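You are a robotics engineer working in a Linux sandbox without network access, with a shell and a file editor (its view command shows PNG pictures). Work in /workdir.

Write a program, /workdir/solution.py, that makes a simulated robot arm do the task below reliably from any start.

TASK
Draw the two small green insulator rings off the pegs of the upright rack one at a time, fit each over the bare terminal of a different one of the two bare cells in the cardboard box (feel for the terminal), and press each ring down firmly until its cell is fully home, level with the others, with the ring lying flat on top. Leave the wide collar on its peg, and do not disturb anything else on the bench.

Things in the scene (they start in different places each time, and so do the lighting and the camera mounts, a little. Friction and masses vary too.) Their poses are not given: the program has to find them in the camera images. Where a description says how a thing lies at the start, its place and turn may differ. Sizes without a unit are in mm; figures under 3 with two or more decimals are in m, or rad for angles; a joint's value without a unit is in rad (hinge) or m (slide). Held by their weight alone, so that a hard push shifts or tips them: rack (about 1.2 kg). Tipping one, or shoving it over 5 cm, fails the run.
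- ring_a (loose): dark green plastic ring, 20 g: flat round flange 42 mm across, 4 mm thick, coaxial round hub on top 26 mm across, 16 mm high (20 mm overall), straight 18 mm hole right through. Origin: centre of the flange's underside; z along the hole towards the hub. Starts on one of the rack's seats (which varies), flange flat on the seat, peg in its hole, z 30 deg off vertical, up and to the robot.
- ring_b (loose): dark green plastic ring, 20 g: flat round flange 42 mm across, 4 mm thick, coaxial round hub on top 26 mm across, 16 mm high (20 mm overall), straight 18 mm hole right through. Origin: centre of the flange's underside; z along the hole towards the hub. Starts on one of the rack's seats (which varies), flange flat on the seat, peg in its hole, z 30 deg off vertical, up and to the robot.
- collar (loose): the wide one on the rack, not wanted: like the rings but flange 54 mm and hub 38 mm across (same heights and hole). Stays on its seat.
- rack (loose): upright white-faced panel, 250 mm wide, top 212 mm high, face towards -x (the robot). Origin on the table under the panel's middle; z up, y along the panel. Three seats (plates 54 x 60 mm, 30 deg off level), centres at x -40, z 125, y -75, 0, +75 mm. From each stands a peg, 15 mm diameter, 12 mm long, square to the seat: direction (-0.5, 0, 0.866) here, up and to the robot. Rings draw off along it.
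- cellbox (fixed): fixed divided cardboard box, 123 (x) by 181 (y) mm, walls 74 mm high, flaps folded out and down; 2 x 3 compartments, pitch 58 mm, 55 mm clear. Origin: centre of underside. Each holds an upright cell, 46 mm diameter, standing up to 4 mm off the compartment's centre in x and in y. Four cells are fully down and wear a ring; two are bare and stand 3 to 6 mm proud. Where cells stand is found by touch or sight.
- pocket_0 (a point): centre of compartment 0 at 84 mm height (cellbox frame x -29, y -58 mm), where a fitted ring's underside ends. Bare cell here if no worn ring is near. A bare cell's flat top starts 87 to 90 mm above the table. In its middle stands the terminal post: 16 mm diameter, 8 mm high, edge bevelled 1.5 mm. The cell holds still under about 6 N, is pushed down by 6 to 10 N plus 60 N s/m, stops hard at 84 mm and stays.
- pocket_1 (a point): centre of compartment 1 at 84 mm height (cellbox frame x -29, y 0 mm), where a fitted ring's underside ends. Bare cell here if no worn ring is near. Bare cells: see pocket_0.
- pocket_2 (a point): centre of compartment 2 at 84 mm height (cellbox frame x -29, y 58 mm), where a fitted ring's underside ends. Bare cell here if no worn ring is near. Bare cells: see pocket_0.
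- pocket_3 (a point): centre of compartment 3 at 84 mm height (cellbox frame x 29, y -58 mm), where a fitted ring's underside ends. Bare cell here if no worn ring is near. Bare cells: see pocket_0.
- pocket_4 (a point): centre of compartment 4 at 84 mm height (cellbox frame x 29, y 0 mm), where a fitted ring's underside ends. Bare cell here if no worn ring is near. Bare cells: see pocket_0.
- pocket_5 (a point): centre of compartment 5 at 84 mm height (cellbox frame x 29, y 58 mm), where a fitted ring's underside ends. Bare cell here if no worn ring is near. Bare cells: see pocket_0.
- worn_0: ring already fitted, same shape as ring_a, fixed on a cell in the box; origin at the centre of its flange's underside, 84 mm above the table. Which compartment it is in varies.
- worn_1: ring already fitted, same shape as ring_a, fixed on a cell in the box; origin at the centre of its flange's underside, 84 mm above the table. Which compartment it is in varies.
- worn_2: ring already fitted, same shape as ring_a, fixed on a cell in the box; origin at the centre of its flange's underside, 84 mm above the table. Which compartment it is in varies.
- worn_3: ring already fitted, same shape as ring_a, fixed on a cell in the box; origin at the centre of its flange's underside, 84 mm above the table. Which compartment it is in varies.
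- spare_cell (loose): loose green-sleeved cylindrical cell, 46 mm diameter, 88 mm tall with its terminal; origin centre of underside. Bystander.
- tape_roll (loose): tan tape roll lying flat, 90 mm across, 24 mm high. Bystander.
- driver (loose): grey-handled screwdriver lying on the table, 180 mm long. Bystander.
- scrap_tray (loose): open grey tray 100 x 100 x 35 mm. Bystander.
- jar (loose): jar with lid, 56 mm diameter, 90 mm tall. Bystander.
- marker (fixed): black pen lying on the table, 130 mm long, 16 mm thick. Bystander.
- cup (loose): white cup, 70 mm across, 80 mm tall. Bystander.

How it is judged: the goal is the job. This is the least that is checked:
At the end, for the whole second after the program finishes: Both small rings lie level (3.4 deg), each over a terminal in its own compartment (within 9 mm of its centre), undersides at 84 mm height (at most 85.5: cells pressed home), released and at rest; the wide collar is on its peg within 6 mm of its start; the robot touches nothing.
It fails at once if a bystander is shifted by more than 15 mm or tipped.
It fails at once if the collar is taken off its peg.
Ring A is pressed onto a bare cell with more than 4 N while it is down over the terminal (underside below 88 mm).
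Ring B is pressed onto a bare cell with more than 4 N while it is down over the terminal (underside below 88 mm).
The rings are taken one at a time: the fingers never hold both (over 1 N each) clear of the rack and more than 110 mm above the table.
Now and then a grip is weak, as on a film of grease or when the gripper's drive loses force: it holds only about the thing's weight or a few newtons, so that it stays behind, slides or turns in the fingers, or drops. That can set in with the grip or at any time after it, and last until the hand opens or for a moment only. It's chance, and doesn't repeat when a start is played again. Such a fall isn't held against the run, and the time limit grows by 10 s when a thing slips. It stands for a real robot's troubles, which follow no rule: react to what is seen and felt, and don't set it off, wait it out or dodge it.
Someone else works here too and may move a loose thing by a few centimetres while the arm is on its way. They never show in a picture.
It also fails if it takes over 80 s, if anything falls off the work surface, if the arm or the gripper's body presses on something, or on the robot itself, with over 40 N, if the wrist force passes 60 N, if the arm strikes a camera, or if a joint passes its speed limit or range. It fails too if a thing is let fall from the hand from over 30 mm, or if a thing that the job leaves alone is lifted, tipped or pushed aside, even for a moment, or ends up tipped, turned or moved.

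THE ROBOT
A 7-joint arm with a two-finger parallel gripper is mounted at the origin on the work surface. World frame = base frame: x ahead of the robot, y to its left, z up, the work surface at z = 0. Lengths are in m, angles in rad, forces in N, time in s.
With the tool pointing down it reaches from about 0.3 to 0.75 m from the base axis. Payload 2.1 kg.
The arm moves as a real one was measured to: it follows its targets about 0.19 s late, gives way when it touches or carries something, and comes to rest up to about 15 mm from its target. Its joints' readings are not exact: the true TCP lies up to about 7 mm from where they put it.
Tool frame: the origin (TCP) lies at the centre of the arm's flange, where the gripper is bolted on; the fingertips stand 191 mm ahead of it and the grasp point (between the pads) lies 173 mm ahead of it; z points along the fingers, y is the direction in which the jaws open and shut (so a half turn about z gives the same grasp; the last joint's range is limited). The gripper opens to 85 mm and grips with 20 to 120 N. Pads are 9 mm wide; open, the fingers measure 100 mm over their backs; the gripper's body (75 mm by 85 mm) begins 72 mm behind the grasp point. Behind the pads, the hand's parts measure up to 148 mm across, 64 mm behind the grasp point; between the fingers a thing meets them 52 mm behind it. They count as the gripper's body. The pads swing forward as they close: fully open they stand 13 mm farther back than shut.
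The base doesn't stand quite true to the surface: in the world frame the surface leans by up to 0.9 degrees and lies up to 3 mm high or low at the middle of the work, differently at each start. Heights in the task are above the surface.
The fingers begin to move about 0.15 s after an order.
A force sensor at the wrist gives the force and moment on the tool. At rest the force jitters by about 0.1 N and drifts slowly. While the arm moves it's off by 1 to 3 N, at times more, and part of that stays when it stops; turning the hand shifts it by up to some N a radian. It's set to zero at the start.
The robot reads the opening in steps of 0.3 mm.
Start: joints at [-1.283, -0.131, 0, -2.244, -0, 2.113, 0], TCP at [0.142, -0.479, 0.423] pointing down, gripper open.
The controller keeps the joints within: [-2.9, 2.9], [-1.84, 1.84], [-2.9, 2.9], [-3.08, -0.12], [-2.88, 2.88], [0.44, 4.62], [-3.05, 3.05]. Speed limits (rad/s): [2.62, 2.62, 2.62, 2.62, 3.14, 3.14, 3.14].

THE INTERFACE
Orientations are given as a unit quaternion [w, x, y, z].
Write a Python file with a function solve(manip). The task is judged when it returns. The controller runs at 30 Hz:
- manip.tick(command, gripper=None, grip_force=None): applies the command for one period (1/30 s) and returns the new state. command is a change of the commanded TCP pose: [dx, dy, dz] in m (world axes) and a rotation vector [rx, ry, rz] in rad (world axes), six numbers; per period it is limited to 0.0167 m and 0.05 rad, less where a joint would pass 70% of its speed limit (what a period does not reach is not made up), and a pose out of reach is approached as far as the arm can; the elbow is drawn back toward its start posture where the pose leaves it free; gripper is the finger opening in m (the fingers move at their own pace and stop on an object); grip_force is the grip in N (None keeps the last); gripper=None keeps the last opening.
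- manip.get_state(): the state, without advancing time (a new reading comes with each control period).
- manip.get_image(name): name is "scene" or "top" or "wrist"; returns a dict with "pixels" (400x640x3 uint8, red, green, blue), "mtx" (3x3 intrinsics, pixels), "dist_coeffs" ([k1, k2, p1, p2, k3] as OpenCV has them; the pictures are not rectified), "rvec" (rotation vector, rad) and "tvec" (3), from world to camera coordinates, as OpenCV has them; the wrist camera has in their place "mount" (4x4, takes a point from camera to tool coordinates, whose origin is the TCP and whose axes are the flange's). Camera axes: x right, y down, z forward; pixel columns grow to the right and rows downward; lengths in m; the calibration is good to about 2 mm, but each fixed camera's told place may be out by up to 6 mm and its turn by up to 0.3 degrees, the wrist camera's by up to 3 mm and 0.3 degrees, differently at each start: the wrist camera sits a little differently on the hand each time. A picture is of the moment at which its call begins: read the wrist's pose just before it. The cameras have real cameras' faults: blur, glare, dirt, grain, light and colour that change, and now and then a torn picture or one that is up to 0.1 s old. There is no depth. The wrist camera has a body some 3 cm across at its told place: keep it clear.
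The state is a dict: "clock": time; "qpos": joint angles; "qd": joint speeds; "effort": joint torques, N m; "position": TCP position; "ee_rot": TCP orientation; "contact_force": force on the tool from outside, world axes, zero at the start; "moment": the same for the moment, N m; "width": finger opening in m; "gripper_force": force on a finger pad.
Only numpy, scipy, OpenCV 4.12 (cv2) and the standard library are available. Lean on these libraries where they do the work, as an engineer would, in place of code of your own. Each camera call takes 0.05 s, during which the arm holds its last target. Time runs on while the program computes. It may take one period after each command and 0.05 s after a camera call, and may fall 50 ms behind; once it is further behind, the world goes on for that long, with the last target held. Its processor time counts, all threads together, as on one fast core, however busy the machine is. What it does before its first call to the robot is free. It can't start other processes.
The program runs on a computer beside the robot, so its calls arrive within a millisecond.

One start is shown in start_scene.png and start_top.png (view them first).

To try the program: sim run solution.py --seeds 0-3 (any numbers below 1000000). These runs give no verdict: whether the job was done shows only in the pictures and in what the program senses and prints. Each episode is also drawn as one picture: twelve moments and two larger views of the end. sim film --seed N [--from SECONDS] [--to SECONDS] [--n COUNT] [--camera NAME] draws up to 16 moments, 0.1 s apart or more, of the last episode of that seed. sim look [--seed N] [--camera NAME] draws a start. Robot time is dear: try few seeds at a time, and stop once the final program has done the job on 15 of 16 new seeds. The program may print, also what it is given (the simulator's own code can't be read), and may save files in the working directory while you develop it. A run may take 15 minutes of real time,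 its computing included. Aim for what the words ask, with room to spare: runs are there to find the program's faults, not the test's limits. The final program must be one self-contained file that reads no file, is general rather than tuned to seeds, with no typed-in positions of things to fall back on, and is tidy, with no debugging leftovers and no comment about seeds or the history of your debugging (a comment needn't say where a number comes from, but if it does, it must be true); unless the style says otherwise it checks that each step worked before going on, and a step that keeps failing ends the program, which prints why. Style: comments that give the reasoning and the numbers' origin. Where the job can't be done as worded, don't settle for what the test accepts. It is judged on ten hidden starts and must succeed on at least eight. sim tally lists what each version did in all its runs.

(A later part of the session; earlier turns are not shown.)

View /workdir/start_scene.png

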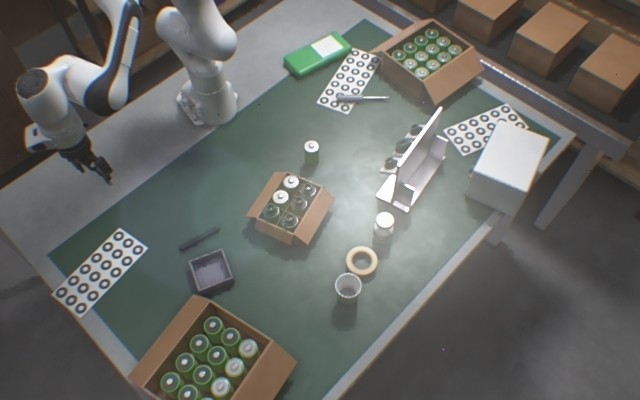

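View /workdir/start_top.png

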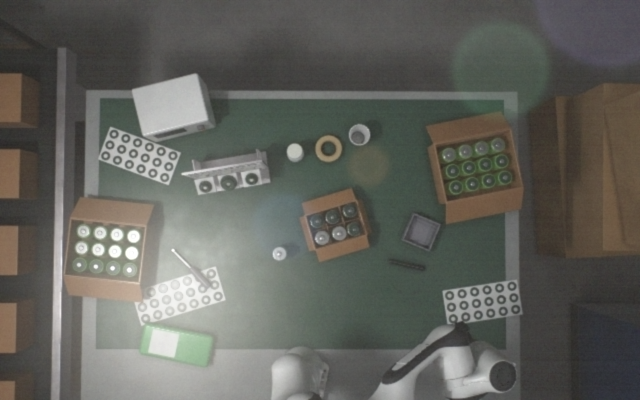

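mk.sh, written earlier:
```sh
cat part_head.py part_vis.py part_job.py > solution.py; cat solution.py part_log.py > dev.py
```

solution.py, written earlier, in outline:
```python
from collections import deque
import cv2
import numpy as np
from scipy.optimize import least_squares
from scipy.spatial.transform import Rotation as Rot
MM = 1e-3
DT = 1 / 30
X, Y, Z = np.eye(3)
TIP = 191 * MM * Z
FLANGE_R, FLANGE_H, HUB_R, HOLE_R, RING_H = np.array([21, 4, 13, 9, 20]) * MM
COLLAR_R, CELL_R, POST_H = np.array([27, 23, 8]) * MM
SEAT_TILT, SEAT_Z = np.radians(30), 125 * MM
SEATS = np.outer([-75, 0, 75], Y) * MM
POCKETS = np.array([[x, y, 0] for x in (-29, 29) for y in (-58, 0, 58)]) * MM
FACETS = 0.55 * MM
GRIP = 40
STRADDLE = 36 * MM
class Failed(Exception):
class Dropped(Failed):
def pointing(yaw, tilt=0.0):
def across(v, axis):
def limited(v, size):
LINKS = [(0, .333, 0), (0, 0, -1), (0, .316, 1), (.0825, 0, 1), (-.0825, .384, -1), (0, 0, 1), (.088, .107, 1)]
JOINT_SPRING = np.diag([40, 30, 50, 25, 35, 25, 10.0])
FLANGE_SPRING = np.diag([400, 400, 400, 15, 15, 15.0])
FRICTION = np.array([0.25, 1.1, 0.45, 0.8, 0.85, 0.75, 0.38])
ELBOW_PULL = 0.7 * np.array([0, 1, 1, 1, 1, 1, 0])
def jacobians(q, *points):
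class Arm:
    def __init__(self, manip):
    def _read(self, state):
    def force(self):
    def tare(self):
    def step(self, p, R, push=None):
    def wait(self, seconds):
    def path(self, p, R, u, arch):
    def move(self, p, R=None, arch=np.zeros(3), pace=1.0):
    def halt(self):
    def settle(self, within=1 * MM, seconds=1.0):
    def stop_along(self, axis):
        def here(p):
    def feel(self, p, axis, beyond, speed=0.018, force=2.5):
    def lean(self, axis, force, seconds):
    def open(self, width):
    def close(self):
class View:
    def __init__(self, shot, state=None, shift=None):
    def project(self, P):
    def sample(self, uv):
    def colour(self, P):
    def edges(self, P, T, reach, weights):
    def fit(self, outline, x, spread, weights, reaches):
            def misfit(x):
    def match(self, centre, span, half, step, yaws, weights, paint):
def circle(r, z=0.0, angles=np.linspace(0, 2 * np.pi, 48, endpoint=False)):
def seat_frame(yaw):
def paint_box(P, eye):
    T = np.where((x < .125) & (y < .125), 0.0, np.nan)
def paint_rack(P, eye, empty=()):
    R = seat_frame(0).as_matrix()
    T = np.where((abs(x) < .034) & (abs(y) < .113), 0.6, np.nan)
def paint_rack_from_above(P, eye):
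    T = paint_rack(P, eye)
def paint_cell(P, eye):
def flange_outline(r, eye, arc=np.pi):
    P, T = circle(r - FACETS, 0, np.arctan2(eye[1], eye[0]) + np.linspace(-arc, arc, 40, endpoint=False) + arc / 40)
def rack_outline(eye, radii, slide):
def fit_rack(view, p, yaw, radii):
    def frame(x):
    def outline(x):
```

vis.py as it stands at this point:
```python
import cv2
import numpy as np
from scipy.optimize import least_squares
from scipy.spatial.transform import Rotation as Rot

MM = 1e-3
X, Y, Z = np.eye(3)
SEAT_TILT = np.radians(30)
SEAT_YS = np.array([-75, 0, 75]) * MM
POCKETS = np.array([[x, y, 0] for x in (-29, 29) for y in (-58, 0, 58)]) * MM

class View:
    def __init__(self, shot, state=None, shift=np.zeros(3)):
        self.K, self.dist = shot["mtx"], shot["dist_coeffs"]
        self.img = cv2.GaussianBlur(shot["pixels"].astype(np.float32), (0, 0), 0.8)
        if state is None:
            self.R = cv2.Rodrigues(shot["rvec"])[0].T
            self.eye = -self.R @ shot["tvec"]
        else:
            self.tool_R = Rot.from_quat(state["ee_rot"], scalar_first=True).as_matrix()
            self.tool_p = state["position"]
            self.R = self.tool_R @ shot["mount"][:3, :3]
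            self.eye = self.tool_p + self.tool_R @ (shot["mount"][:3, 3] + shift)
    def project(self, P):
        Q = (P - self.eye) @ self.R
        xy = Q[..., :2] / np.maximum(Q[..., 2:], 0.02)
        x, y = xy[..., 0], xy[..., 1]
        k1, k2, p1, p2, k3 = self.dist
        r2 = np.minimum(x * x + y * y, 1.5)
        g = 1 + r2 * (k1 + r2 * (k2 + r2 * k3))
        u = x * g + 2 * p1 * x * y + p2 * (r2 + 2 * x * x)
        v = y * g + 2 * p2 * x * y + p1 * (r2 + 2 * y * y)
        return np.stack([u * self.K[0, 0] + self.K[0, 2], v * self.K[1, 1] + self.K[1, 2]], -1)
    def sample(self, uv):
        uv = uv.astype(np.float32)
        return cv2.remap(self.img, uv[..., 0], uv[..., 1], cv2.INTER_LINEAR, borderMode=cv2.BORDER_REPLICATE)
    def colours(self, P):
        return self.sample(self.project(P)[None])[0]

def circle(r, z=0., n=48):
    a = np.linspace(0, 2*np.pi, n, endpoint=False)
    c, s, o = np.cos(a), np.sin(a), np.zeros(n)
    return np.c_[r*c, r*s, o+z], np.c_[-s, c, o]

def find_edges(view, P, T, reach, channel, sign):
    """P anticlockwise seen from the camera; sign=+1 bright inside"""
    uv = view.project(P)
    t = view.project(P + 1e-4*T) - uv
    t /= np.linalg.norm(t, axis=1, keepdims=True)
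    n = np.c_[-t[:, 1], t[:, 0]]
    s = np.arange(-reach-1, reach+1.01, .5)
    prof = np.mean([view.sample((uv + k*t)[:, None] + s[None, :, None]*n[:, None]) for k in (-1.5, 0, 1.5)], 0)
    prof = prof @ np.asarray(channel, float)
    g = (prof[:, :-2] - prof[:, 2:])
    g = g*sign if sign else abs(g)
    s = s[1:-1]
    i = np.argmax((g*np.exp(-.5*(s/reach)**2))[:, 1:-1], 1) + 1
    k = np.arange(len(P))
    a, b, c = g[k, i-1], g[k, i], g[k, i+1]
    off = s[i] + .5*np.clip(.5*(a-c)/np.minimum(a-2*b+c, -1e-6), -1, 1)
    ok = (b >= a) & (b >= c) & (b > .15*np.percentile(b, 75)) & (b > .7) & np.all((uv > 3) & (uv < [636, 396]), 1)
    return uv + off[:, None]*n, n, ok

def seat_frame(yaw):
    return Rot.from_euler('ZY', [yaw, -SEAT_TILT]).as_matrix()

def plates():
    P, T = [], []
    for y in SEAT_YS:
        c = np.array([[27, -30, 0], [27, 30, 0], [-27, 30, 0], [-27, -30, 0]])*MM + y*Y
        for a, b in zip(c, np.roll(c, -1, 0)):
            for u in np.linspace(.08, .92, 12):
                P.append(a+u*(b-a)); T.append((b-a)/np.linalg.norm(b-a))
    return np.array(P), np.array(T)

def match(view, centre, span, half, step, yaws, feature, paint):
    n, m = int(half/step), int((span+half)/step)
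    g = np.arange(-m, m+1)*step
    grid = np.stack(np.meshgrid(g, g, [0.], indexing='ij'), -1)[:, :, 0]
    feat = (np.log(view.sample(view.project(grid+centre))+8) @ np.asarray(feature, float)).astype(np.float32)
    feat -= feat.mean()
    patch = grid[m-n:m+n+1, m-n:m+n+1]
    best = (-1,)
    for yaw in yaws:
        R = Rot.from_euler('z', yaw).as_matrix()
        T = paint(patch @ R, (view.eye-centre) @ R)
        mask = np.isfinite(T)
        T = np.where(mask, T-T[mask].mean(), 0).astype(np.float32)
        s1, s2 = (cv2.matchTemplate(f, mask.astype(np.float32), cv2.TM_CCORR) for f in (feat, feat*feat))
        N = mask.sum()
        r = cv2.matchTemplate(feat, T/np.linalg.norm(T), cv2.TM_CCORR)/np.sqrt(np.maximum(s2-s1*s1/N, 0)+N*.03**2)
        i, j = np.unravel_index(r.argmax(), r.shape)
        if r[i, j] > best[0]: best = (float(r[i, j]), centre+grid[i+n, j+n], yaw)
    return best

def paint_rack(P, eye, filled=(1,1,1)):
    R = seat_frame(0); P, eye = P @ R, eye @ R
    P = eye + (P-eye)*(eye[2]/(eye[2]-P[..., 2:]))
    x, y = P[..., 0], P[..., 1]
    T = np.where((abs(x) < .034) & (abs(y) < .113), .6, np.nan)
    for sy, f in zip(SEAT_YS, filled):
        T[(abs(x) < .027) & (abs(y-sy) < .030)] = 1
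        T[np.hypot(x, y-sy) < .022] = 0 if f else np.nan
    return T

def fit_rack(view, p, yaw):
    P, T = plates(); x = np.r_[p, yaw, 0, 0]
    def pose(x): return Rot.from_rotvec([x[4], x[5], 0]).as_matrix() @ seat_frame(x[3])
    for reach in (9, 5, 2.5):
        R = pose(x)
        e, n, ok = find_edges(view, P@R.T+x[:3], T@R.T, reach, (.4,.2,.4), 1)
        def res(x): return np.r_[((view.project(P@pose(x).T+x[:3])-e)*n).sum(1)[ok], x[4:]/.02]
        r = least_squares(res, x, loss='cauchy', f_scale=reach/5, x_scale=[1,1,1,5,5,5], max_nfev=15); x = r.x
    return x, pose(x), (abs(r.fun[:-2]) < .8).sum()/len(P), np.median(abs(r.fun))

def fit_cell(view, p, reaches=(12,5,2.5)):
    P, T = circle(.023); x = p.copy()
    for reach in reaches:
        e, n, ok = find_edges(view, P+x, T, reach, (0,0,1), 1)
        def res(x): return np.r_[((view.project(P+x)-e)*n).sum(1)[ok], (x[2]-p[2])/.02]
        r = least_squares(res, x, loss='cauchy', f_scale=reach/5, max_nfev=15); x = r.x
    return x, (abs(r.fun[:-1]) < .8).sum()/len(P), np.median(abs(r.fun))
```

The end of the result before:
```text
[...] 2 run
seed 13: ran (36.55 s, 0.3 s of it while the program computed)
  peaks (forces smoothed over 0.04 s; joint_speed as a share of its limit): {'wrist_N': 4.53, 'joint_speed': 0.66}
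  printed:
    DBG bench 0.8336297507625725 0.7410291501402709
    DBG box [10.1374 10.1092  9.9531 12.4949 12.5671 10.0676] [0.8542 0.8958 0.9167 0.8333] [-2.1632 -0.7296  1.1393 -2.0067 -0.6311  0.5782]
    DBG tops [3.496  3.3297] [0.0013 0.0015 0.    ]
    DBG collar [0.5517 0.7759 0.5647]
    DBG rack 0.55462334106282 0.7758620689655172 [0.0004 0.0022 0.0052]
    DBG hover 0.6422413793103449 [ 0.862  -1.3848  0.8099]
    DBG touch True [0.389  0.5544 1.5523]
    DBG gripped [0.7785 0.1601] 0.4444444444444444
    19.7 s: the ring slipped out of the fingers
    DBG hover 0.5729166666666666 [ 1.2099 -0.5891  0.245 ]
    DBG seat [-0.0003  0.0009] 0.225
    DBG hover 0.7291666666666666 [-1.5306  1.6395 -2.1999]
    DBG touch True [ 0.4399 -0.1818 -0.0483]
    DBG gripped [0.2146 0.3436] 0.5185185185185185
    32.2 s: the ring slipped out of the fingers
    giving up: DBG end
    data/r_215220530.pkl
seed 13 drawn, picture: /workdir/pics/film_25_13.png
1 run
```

```bash
cd /workdir; cat > v11.py <<'E'
import pickle,sys,cv2,numpy as np
rows=[]
for f in sys.argv[1:]:
    I=pickle.load(open(f,'rb'))['ims']
    k=[i for i in range(1,len(I)) if I[i][0]=='top']
    for a in k[::2]:
        t=cv2.resize(I[a][2]['pixels'][120:320,160:480,::-1],(640,400),interpolation=cv2.INTER_CUBIC)
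        rows.append(np.hstack([I[a-1][2]['pixels'][...,::-1],I[a+2][2]['pixels'][...,::-1],t]))
cv2.imwrite('pics/a.png',np.vstack(rows[:3]));cv2.imwrite('pics/b.png',np.vstack(rows[3:]))
E
python3 v11.py data/r_215141949.pkl data/r_215158259.pkl data/r_215220530.pkl
```

View /workdir/pics/a.png

View /workdir/pics/b.png

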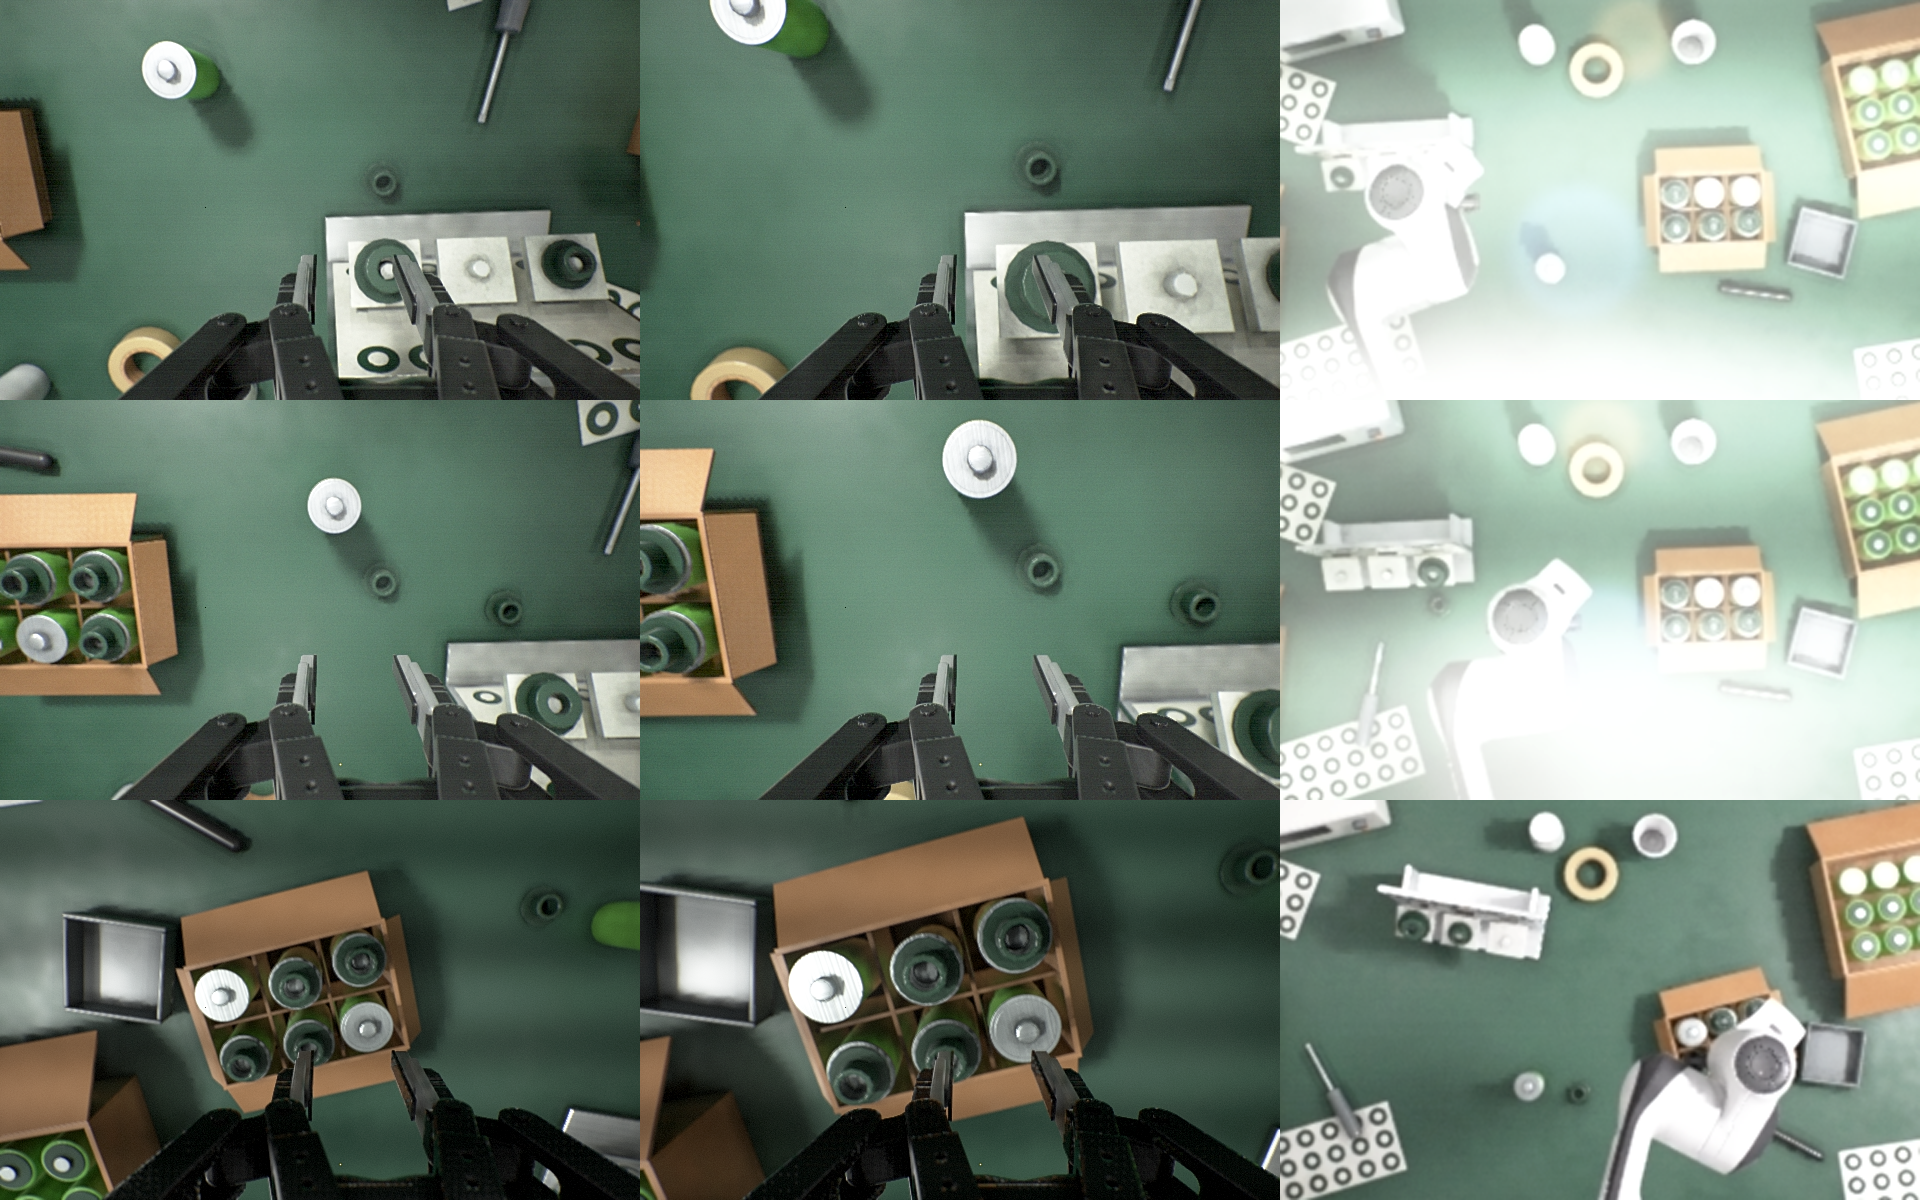

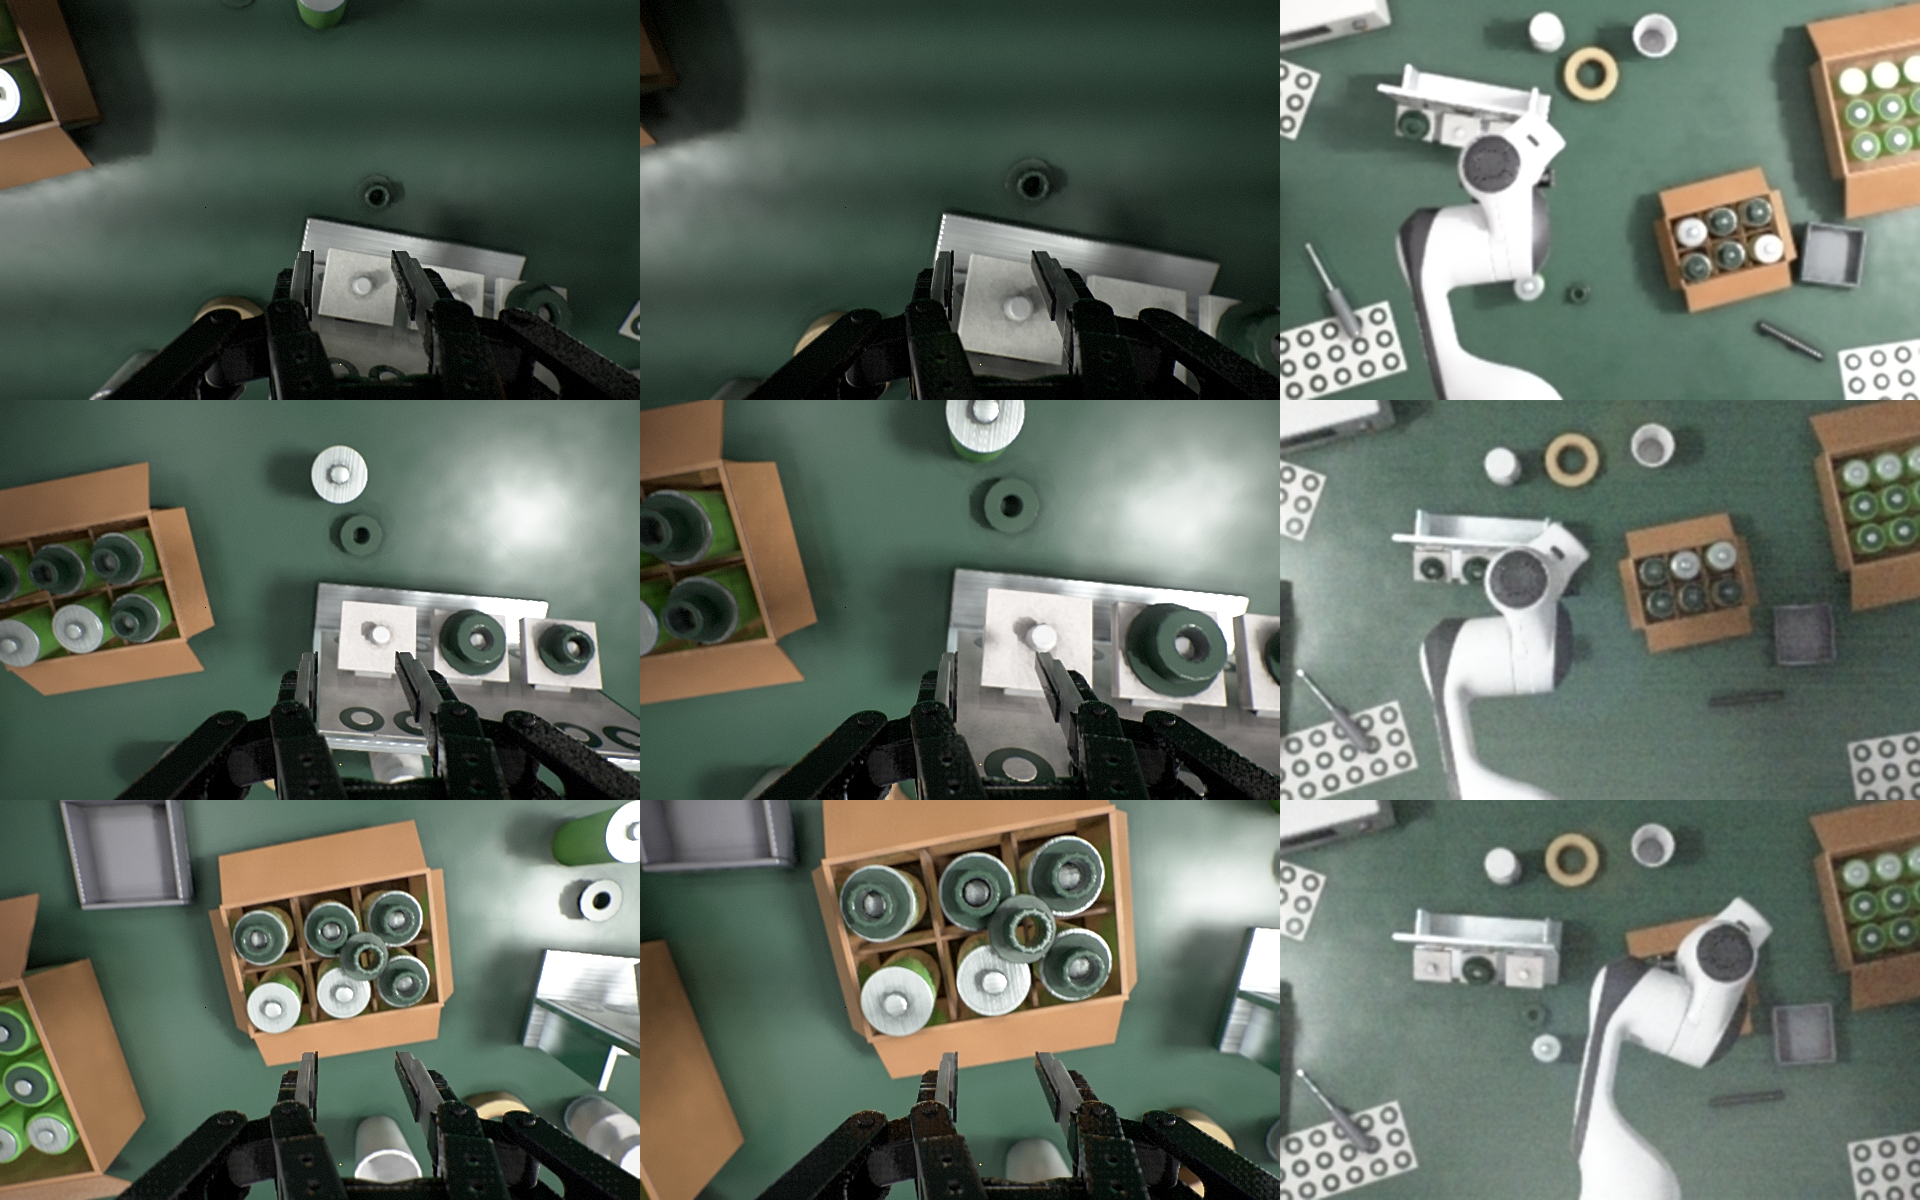

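```bash
cd /workdir; python3 - <<'E'
s=open('part_vis.py').read()
s=s.replace('''

def circle(r''','''
    def edge_directions(self):
        """Per pixel, the edge direction as a doubled-angle vector, near unit length wherever
        the edge stands out of the grain, however faint it is and whichever side is brighter."""
        gx, gy = (cv2.Sobel(self.img, -1, *d) for d in ((1, 0), (0, 1)))
        xx, xy, yy = (cv2.GaussianBlur((a * b).sum(-1), (0, 0), 0.8) for a, b in ((gx, gx), (gx, gy), (gy, gy)))
        return np.dstack([xx - yy, 2 * xy]) / (xx + yy + 3 * np.median(xx + yy) + 1)[..., None]

    def scan(self, directions, places, P, T):
        """How well edges run along the outline (P, T) when it is put at each of `places`."""
        P = (places[:, None] + P).astype(np.float32)
        uv = self.project(P)
        t = self.project(P + (MM * T).astype(np.float32)) - uv
        seen = cv2.remap(directions, uv.astype(np.float32), None, cv2.INTER_LINEAR)
        tx, ty = t[..., 0], t[..., 1]
        return np.mean((seen[..., 0] * (ty * ty - tx * tx) - 2 * seen[..., 1] * tx * ty) / (tx * tx + ty * ty + 1e-9), 1)


def circle(r''',1)
open('part_vis.py','w').write(s)
E
sh mk.sh; cat > v12.py <<'E'
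from solution import *
import pickle,sys,time
np.set_printoptions(precision=3,suppress=True,linewidth=200)
A=lambda n:np.linspace(0,2*np.pi,n,endpoint=False)
def cat(*p): return [np.vstack(x) for x in zip(*p)]
up=cat(circle(.0204,.003,A(16)),circle(.0125,.02,A(12)),circle(.009,.02,A(12)))
inv=cat(circle(.0204,.019,A(24)),circle(.009,.02,A(16)))
cell=cat(circle(.023,.08,A(24)),circle(.007,.087,A(8)))
out=[]
for f in ['data/r_215141949.pkl','data/r_215158259.pkl','data/r_215220530.pkl']:
    I=pickle.load(open(f,'rb'))['ims']
    k=[i for i in range(1,len(I)) if I[i][0]=='top']
    for a in k[::2]:
        n,st,sh,shift=I[a-1]; v=View(sh,st,shift); t=time.process_time(); D=v.edge_directions()
        im=sh['pixels'][...,::-1].copy()
        g=np.stack(np.meshgrid(np.arange(-.18,.08,.002),np.arange(-.24,.24,.002),[0],indexing='ij'),-1).reshape(-1,3)+v.tip*[1,1,0]
        for nm,o,z,col in (('up',up,.005,(0,0,255)),('inv',inv,.005,(0,255,255)),('box',up,.095,(255,0,255)),('cell',cell,.005,(255,0,0))):
            G=g+z*Z; s=v.scan(D,G,*o); r=[]
            for j in range(4):
                i=s.argmax(); r.append(s[i]); u=v.project(G[i]+.02*Z).astype(int); 
                if s[i]>.45: cv2.putText(im,'%.2f'%s[i],tuple(u+[15,{'up':-12,'inv':0,'box':12,'cell':24}[nm]]),0,.4,col)
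                s[np.linalg.norm(G-G[i],axis=1)<.015]=0
            print(nm,np.array(r),end=' ')
        print(time.process_time()-t); out.append(im)
cv2.imwrite('pics/a.png',np.vstack([np.hstack(out[:3]),np.hstack(out[3:])]))
E
OMP_NUM_THREADS=1 python3 v12.py
```

View /workdir/pics/a.png

```text
up [0.606 0.591 0.309 0.28 ] inv [0.609 0.586 0.263 0.259] box [0.637 0.555 0.537 0.519] cell [0.923 0.627 0.528 0.348] 0.761601381
up [0.708 0.647 0.569 0.345] inv [0.598 0.592 0.592 0.48 ] box [0.772 0.771 0.765 0.574] cell [0.95  0.669 0.666 0.441] 0.717845576
up [0.689 0.671 0.603 0.535] inv [0.688 0.633 0.63  0.528] box [0.791 0.766 0.749 0.72 ] cell [0.911 0.904 0.8   0.77 ] 0.7144383209999998
up [0.637 0.254 0.247 0.235] inv [0.613 0.272 0.242 0.233] box [0.506 0.358 0.338 0.288] cell [0.44  0.291 0.286 0.27 ] 0.6728233979999998
up [0.629 0.624 0.611 0.581] inv [0.806 0.656 0.597 0.569] box [0.734 0.667 0.664 0.58 ] cell [0.942 0.937 0.748 0.673] 0.6776791799999997
up [0.681 0.67  0.639 0.638] inv [0.678 0.674 0.668 0.644] box [0.808 0.794 0.773 0.744] cell [0.936 0.841 0.82  0.813] 0.690807231
```

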